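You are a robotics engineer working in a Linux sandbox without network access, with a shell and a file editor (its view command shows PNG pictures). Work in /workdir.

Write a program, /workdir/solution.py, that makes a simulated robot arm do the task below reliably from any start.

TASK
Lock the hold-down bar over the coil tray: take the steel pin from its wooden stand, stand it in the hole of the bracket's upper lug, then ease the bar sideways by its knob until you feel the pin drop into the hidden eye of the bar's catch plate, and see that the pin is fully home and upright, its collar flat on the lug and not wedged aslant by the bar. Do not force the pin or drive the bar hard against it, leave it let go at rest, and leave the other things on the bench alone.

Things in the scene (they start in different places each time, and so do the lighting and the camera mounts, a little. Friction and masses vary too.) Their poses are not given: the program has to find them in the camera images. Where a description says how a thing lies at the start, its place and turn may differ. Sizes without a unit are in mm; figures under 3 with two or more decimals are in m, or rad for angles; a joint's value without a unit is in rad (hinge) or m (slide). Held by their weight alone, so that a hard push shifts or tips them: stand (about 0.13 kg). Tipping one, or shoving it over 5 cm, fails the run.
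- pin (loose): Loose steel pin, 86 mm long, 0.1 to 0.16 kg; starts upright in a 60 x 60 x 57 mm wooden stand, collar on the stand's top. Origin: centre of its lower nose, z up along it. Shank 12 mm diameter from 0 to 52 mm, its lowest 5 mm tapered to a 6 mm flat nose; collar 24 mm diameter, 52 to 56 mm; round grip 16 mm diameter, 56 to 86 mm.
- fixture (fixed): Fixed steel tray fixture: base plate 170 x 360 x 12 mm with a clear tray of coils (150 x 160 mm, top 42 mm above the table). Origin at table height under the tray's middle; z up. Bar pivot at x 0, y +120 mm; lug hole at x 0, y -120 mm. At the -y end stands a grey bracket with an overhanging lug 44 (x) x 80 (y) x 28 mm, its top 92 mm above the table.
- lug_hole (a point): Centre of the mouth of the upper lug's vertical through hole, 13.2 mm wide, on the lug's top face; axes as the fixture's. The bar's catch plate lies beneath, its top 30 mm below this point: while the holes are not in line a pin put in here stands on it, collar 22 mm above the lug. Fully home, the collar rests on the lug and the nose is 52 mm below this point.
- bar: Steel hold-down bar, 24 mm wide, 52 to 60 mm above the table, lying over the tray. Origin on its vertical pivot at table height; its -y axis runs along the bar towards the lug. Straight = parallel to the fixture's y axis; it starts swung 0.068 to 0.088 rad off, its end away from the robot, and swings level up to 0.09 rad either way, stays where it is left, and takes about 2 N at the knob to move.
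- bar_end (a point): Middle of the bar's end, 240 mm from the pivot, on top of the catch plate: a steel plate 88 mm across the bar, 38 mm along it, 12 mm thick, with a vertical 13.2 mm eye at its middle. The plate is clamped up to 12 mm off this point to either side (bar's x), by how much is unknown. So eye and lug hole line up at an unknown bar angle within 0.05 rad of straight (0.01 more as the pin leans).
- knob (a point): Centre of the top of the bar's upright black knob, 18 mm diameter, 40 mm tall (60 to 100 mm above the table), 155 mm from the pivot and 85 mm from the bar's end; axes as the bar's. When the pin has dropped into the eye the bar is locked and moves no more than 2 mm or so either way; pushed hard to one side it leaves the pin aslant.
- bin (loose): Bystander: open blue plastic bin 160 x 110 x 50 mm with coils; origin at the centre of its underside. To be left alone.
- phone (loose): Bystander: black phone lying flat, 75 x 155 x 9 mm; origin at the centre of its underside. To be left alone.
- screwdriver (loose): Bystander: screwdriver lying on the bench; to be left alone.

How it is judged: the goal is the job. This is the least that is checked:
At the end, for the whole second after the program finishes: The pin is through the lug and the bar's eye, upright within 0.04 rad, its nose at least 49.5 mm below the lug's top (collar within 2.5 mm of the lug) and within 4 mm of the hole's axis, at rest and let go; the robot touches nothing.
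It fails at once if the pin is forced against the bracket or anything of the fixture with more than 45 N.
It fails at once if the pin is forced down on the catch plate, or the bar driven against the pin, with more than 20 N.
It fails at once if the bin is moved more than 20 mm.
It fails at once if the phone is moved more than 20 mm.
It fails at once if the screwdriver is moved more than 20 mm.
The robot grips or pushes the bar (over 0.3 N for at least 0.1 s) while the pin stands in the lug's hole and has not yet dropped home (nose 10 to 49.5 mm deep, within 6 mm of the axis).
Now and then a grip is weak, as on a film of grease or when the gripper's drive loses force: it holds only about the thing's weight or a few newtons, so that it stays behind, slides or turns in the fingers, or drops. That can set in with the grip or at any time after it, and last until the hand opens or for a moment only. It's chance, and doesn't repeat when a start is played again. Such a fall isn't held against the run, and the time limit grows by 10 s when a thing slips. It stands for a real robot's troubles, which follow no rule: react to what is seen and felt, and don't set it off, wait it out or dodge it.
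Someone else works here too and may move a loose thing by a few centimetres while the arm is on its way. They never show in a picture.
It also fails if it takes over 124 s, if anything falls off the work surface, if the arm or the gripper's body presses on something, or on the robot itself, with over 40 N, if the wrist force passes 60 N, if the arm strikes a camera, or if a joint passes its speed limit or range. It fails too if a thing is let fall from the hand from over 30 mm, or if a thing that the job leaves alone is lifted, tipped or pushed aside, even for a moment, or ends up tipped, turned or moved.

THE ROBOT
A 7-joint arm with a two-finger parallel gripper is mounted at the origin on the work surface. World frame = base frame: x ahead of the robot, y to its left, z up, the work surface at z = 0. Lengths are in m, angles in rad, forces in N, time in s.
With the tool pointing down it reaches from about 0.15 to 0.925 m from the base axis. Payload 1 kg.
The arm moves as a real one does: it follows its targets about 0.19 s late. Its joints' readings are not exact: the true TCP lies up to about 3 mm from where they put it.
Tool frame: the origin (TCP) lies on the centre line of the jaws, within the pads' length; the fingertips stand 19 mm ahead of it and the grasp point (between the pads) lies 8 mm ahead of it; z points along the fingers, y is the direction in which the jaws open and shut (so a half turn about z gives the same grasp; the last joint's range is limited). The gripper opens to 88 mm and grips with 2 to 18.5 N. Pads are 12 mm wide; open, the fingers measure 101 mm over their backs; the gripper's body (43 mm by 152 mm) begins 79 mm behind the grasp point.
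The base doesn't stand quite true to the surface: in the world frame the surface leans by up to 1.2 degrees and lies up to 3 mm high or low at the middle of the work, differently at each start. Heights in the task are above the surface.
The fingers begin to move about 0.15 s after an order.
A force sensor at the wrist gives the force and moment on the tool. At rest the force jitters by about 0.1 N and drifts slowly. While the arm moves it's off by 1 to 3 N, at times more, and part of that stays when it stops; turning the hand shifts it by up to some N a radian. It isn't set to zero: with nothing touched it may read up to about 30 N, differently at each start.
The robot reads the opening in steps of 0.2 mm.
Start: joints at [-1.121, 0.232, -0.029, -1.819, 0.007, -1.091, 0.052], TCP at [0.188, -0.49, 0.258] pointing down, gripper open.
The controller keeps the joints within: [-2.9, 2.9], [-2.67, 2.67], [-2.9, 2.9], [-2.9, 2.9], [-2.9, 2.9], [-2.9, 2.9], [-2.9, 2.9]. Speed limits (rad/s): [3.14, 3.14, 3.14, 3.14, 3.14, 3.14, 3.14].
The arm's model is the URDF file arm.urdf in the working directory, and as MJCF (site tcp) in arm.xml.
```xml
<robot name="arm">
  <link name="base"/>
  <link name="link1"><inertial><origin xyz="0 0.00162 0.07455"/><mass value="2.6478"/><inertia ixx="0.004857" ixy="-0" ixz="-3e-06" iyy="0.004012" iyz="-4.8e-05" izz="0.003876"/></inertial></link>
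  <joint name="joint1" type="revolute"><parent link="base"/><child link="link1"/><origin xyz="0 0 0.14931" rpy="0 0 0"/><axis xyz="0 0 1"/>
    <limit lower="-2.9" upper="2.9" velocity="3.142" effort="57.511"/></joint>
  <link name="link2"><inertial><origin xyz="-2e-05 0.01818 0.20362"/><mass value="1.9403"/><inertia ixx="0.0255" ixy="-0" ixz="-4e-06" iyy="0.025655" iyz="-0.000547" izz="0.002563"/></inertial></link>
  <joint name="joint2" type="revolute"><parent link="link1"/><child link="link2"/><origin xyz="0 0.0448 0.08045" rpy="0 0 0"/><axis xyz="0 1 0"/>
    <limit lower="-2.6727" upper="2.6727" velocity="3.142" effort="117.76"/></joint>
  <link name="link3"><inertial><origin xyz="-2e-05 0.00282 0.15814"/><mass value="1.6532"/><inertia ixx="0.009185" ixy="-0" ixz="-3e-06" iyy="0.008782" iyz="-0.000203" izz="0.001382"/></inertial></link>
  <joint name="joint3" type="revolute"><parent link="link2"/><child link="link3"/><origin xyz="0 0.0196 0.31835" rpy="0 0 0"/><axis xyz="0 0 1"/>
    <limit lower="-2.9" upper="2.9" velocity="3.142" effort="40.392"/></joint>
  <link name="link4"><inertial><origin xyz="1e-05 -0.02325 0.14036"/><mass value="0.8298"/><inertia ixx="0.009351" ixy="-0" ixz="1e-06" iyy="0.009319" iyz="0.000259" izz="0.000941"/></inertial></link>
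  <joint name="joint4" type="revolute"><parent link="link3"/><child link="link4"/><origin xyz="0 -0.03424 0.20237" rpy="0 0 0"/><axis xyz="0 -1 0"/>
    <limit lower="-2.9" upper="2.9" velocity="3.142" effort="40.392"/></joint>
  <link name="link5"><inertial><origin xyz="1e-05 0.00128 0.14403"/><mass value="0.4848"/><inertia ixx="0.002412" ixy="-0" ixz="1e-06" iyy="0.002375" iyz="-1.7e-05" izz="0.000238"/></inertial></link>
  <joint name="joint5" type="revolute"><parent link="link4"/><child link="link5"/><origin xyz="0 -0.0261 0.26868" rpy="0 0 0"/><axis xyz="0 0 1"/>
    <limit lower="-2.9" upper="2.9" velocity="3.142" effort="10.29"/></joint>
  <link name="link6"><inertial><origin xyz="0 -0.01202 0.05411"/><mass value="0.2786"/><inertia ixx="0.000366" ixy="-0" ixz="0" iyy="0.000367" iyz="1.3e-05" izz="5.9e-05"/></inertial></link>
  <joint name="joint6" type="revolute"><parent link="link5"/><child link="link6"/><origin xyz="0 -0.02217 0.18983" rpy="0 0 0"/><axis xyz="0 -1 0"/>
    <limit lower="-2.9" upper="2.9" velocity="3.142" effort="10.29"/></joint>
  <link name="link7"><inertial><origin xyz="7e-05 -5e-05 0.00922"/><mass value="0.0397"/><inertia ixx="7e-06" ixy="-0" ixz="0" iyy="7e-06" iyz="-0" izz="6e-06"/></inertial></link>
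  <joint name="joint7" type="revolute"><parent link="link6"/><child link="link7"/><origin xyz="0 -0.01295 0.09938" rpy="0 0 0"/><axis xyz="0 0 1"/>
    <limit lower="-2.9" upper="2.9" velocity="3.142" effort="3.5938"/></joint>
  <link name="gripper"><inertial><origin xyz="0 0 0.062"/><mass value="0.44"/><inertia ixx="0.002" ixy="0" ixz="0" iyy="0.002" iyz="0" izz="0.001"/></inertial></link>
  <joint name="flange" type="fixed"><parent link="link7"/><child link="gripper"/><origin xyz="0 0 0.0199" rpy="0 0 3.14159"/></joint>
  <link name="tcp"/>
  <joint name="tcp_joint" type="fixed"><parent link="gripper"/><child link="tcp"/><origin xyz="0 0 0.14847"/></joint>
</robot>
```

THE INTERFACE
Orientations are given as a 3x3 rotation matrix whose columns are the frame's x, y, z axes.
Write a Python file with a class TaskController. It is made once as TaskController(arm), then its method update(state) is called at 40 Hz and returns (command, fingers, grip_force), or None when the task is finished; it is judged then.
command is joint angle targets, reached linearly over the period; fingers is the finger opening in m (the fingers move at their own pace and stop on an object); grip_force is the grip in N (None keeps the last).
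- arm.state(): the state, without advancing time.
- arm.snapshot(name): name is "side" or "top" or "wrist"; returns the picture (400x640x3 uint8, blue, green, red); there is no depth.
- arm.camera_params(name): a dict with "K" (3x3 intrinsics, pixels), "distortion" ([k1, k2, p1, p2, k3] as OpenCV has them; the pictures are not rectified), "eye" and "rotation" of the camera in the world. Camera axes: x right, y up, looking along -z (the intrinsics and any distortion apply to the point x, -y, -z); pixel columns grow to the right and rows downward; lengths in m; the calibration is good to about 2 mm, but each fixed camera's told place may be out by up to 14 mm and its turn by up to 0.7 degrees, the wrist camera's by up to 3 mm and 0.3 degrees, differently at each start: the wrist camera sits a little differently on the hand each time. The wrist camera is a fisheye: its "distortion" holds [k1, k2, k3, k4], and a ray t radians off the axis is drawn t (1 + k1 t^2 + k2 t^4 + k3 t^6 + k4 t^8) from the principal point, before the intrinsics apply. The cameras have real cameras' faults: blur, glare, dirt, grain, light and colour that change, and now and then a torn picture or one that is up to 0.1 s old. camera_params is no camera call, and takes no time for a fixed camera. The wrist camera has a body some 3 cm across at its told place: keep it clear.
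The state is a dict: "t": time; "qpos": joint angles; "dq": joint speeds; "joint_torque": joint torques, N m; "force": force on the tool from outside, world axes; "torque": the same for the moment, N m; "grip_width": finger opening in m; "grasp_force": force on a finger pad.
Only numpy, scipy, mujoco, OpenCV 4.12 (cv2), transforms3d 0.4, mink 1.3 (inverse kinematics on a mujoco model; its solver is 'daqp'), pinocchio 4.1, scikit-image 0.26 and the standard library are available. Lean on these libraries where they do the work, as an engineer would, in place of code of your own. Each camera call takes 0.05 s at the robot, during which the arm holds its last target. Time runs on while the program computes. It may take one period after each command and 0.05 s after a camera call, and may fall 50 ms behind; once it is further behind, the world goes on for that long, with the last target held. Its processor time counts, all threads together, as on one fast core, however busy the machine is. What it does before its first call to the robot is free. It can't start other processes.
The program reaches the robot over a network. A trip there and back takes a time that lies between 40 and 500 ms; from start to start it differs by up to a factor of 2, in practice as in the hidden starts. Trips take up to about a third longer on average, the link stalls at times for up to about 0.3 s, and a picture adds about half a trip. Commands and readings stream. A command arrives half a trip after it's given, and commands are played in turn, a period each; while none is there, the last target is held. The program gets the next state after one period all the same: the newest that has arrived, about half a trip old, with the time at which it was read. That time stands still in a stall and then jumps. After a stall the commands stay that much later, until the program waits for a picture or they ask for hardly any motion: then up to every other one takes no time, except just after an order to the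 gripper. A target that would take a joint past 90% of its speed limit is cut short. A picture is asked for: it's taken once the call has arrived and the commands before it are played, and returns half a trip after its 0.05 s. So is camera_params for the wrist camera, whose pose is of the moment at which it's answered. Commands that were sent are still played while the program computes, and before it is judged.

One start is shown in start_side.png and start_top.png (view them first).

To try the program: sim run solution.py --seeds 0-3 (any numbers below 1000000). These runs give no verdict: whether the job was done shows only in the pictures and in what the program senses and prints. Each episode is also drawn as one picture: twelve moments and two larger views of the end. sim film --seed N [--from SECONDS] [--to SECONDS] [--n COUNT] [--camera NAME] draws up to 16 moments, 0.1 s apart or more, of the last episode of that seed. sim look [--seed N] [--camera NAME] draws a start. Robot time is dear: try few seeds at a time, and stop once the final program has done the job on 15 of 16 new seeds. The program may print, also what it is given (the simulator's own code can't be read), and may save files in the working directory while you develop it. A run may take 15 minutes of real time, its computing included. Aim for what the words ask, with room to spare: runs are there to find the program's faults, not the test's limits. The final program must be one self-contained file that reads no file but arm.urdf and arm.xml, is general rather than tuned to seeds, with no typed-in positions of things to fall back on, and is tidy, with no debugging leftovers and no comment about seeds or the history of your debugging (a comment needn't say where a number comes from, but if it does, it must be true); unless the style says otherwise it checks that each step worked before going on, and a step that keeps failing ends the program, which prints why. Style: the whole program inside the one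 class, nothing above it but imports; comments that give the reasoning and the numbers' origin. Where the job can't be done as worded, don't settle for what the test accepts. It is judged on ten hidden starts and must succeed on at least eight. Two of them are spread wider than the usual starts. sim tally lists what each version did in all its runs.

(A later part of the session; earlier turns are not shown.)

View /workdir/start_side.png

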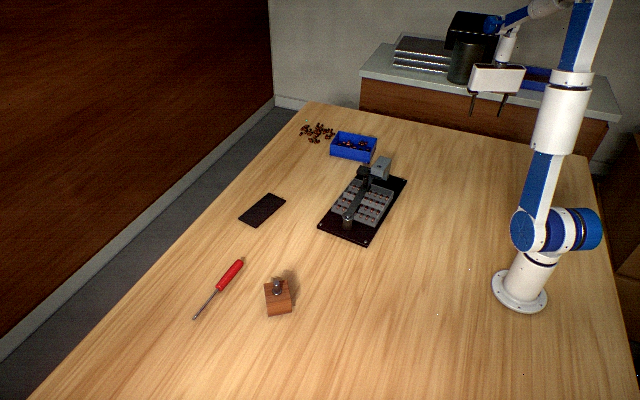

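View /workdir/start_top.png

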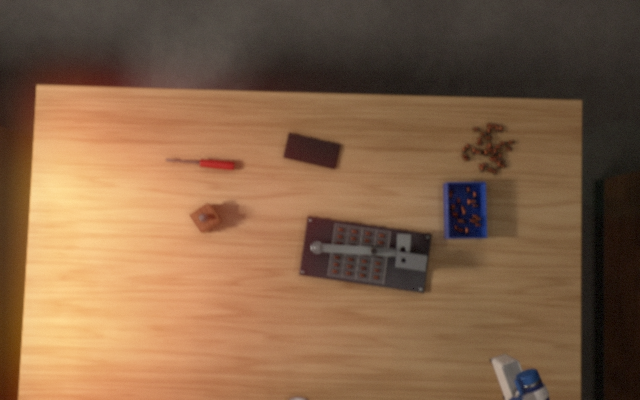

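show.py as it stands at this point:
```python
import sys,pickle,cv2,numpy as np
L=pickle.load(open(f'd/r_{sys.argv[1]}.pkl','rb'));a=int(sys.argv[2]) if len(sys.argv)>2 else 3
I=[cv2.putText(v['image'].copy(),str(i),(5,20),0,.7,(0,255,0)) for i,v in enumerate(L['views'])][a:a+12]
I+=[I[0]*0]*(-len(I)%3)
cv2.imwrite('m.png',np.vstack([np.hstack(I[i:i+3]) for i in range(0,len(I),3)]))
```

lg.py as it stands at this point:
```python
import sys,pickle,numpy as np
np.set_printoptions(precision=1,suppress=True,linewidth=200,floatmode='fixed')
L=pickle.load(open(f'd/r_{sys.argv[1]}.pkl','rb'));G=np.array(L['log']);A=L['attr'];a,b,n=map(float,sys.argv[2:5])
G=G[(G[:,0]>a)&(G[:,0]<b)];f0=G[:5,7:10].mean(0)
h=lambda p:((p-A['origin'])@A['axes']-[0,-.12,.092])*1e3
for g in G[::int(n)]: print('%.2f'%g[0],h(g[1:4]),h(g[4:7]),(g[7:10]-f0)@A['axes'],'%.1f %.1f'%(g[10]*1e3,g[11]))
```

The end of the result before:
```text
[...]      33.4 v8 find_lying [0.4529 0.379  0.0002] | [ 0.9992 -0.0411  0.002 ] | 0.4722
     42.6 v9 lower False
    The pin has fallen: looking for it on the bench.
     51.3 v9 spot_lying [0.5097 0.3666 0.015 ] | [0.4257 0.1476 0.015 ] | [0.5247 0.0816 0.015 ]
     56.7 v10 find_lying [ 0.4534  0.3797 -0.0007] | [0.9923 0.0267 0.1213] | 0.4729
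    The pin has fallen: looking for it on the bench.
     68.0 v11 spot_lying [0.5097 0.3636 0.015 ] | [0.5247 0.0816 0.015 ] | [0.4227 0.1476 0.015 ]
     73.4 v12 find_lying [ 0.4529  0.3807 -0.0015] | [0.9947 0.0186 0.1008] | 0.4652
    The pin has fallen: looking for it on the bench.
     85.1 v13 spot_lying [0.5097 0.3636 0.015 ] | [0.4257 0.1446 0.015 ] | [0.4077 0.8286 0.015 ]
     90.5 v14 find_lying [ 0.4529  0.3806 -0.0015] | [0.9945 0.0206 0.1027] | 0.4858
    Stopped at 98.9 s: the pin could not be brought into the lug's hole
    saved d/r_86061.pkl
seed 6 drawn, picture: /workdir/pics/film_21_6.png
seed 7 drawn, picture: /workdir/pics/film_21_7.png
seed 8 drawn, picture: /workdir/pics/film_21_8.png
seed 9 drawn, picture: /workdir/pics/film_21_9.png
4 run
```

View /workdir/pics/film_21_6.png

View /workdir/pics/film_21_7.png

View /workdir/pics/film_21_9.png

```bash
cd /workdir; python show.py 33190 8; python lg.py 33190 68 78.5 10
```

View /workdir/m.png

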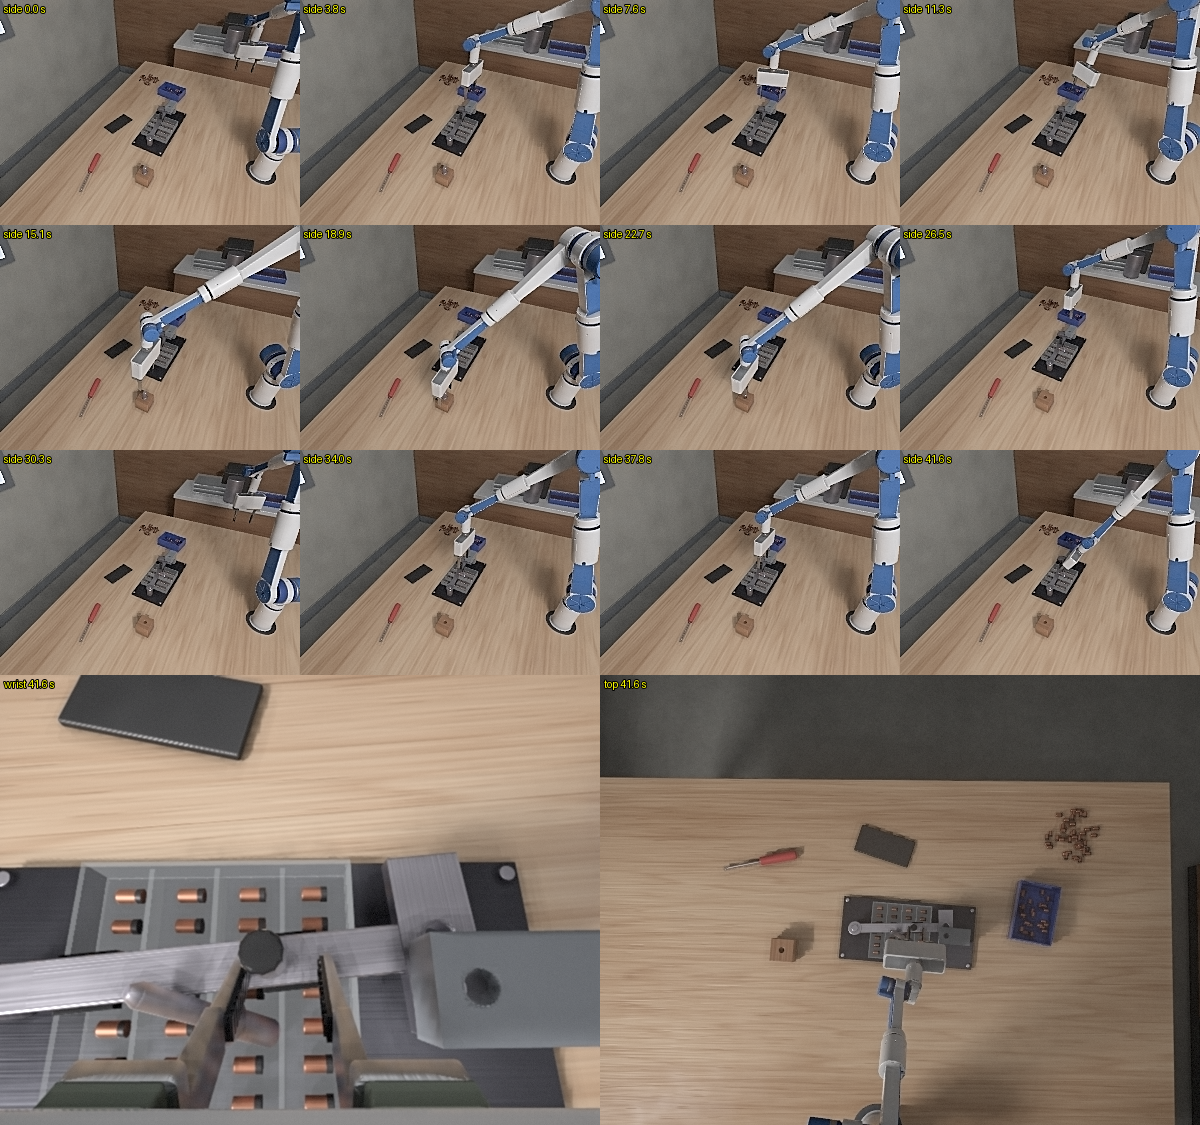

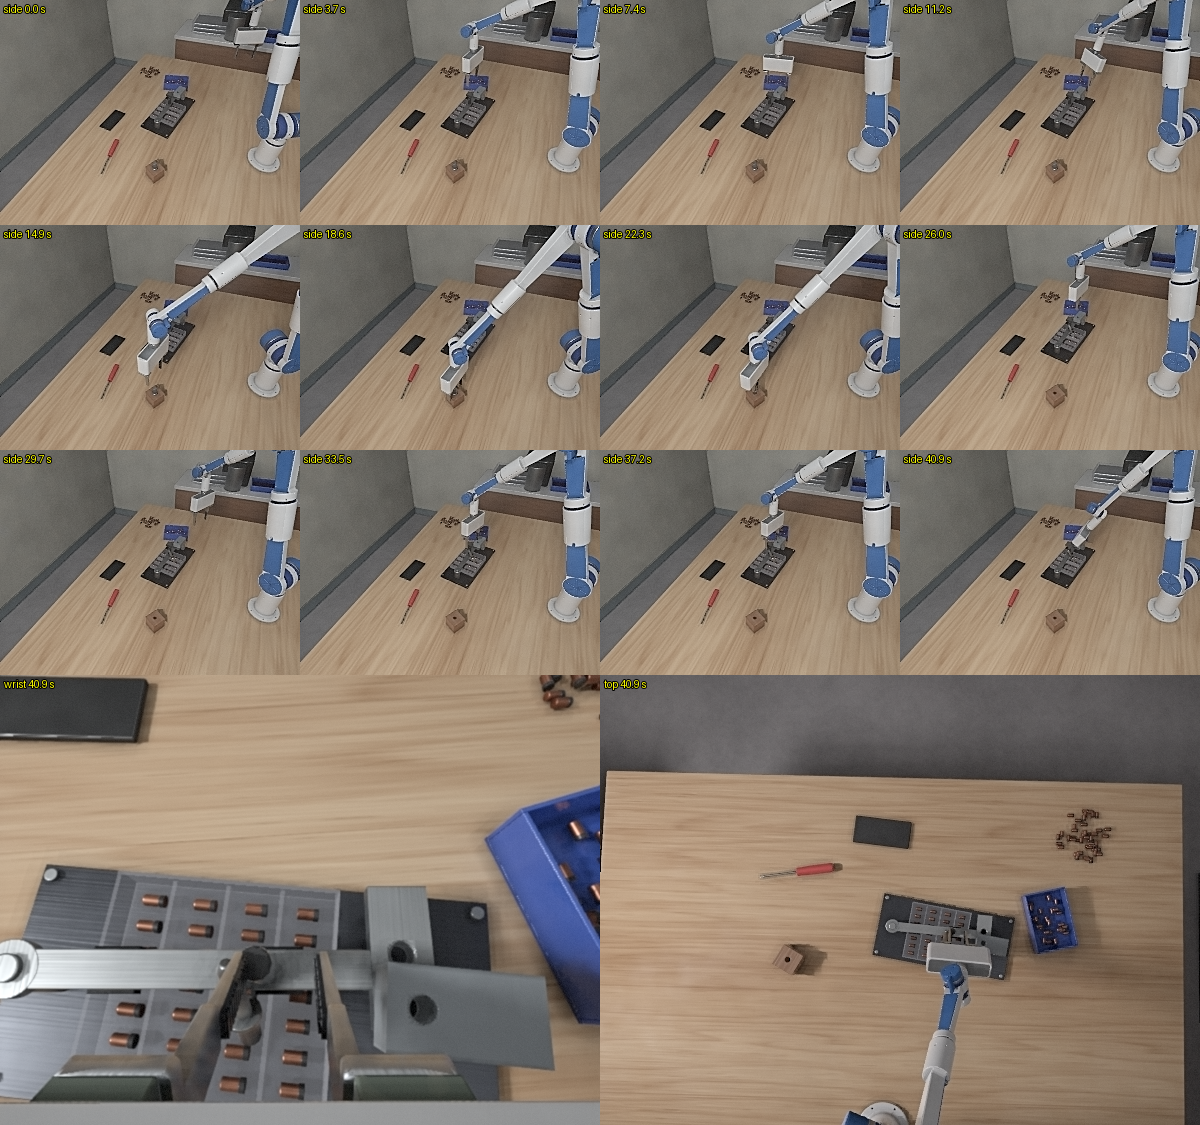

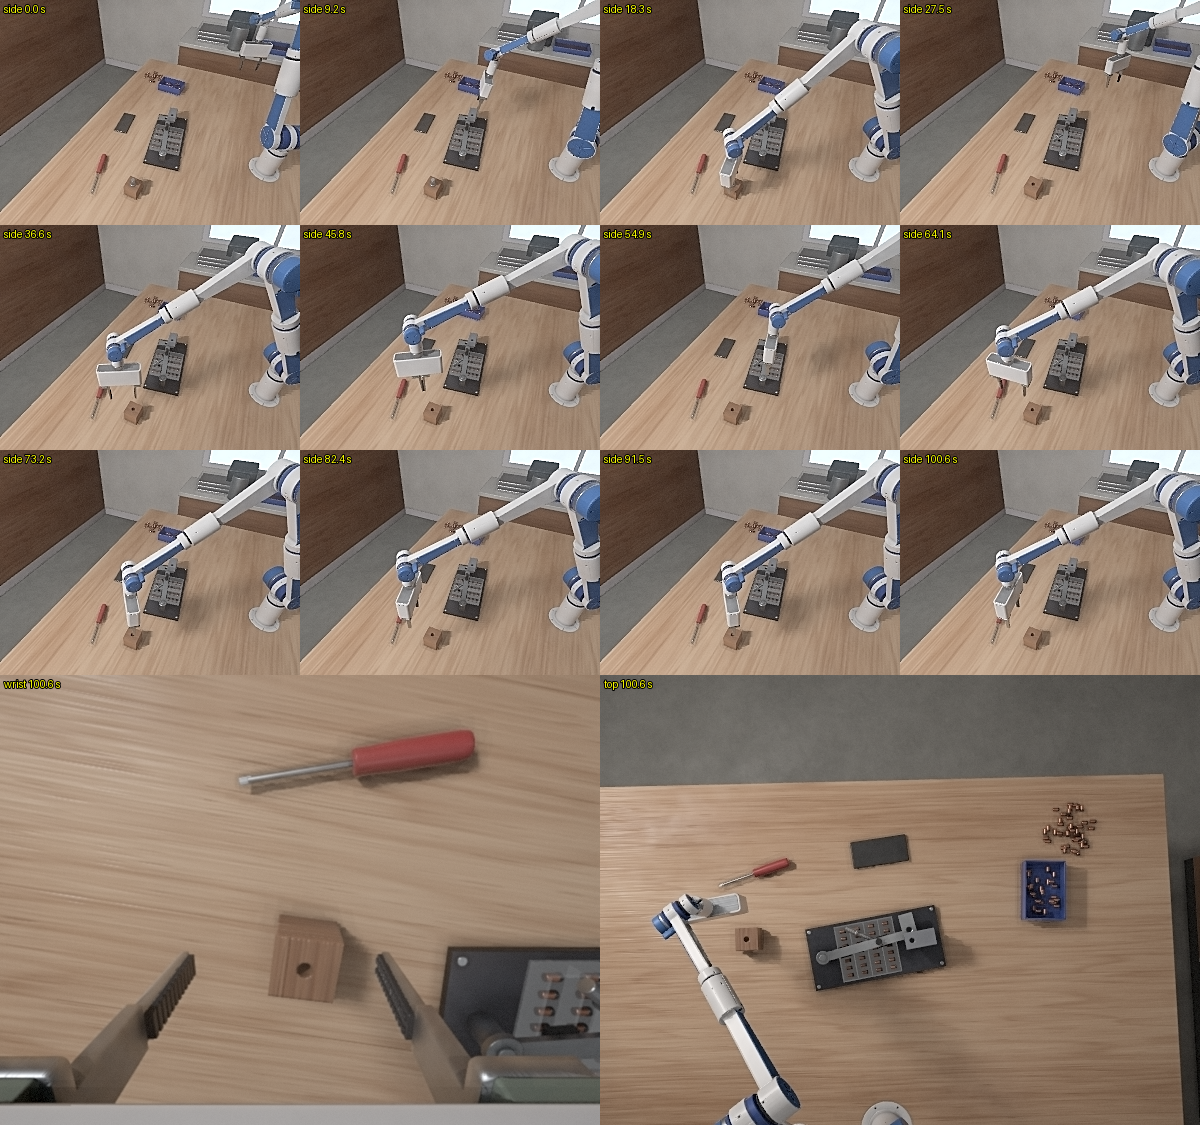

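```text
68.01 [ 8.9 85.3  8.0] [ 5.8 85.1  8.0] [-0.0  0.0 -0.0] 22.0 1.0
68.28 [ 7.5 85.2  8.0] [ 4.5 85.1  8.0] [ 0.0 -0.4 -0.2] 22.0 1.1
68.53 [ 6.4 85.2  8.1] [ 3.3 85.0  8.0] [-0.2 -1.0  0.4] 22.0 1.1
68.77 [ 5.2 85.1  8.1] [ 2.0 85.0  8.0] [-0.5 -1.3  1.0] 22.0 1.1
68.99 [ 4.0 85.0  8.1] [ 1.3 85.0  8.0] [-0.2 -1.2  1.2] 22.0 1.0
69.27 [ 2.5 84.9  8.1] [ 0.8 85.0  8.0] [-0.4 -1.1  1.6] 22.0 1.0
69.50 [ 0.4 85.5  7.5] [ 0.3 85.0  8.0] [-1.2  0.4  1.6] 22.0 0.4
69.77 [ 0.4 85.5  7.7] [-0.2 85.0  8.0] [-1.9  0.5  1.3] 22.0 0.2
70.02 [ 0.4 85.3  8.0] [-0.7 85.0  8.0] [-1.4  1.1  1.0] 22.0 0.3
70.27 [ 0.3 85.3  8.0] [-1.2 85.0  8.0] [-0.6  1.5  0.3] 22.0 0.8
70.51 [-0.3 85.2  8.0] [-1.7 85.0  8.0] [-0.2  1.4 -0.0] 22.0 1.0
70.77 [-0.5 85.2  8.0] [-2.2 85.0  8.0] [ 1.1  1.7 -1.6] 22.0 1.7
71.03 [-0.6 85.2  8.0] [-2.5 85.0  8.0] [ 3.3  1.4 -3.7] 22.0 2.7
71.25 [-0.6 85.2  8.0] [-1.3 85.0  8.0] [ 4.2  1.3 -4.5] 22.0 3.1
71.51 [-0.7 85.2  8.1] [-0.0 85.0  8.0] [ 4.9  1.2 -5.5] 22.0 3.5
71.78 [-0.7 85.2  8.0] [ 1.2 85.0  8.0] [ 5.0  1.3 -5.4] 22.0 3.5
72.02 [-0.6 85.1  8.5] [ 2.0 85.0  8.0] [ 2.4  1.7 -2.6] 22.0 2.2
72.28 [-0.4 84.8  8.4] [ 2.5 85.0  8.0] [-2.0  1.3  1.8] 22.0 0.1
72.50 [ 0.6 84.2  7.9] [ 3.0 85.0  8.0] [-2.3  0.9  1.7] 22.0 0.0
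72.77 [ 1.8 84.1  8.0] [ 3.5 85.0  8.0] [-2.3  1.0  1.5] 22.0 0.0
73.02 [ 2.7 84.5  8.0] [ 4.0 85.1  8.0] [-2.3  0.7  1.8] 22.0 0.0
73.28 [ 3.3 84.7  8.0] [ 4.5 85.1  8.0] [-2.4  0.8  1.5] 22.0 0.0
73.52 [ 3.6 84.7  8.0] [ 5.0 85.1  8.0] [-2.8  0.7  1.8] 22.0 0.1
73.75 [ 3.7 84.7  8.0] [ 5.5 85.1  8.0] [-3.8  0.7  3.3] 22.0 0.7
74.01 [ 4.4 84.7  8.0] [ 6.0 85.1  8.0] [-4.0  0.7  3.4] 22.0 0.8
74.26 [ 5.0 84.7  8.0] [ 6.5 85.1  8.0] [-4.5 -0.0  3.3] 22.0 1.0
74.53 [ 5.4 84.7  8.0] [ 7.0 85.2  8.0] [-5.2 -0.5  4.2] 22.0 1.5
74.73 [ 5.5 84.7  7.9] [ 7.5 85.2  8.0] [-6.7 -0.9  5.6] 22.0 2.2
75.02 [ 5.5 84.7  7.9] [ 5.3 85.1  8.0] [-8.2 -0.9  7.2] 22.0 2.9
75.27 [ 5.6 84.7  7.9] [ 2.4 85.0  8.0] [-9.0 -1.1  7.9] 22.0 3.3
75.51 [ 5.6 84.7  7.9] [ 2.4 85.0  8.0] [-8.2 -1.1  7.2] 22.0 3.0
75.76 [ 5.3 86.3  7.7] [ 2.4 85.0  8.0] [-2.3  0.6  1.5] 22.0 0.0
76.01 [ 3.9 86.7  7.9] [ 2.4 85.0  8.0] [-2.2  0.9  1.8] 22.0 0.0
76.27 [ 3.3 86.5  7.9] [ 2.4 85.0  8.0] [-2.3  0.9  1.6] 22.0 0.0
76.53 [ 2.6 85.3  8.0] [ 2.4 85.0  8.0] [-2.2  0.9  1.6] 22.0 0.0
76.77 [ 2.8 85.0  8.0] [ 2.4 85.0  8.0] [0.8 1.3 0.6] 18.9 0.9
77.01 [ 2.8 85.0  8.1] [ 2.4 85.0  8.0] [-0.9  0.9  0.7] 17.9 6.0
77.27 [ 2.7 85.1  8.1] [ 2.4 85.0  8.0] [-0.3  0.9  0.2] 17.9 6.0
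77.52 [ 1.8 84.9  7.9] [ 2.4 85.0  8.0] [-2.4  0.9  1.6] 38.5 0.0
77.77 [ 1.8 84.9  7.9] [ 2.4 85.0 40.2] [-2.4  0.8  1.5] 39.9 0.0
78.02 [ 1.7 85.0  8.0] [ 2.4 85.0 93.3] [-2.1  0.9  1.3] 39.9 0.0
78.27 [ 0.4 85.2 26.2] [ 2.4 85.0 98.0] [-2.2 -0.4  0.7] 39.9 0.0
```

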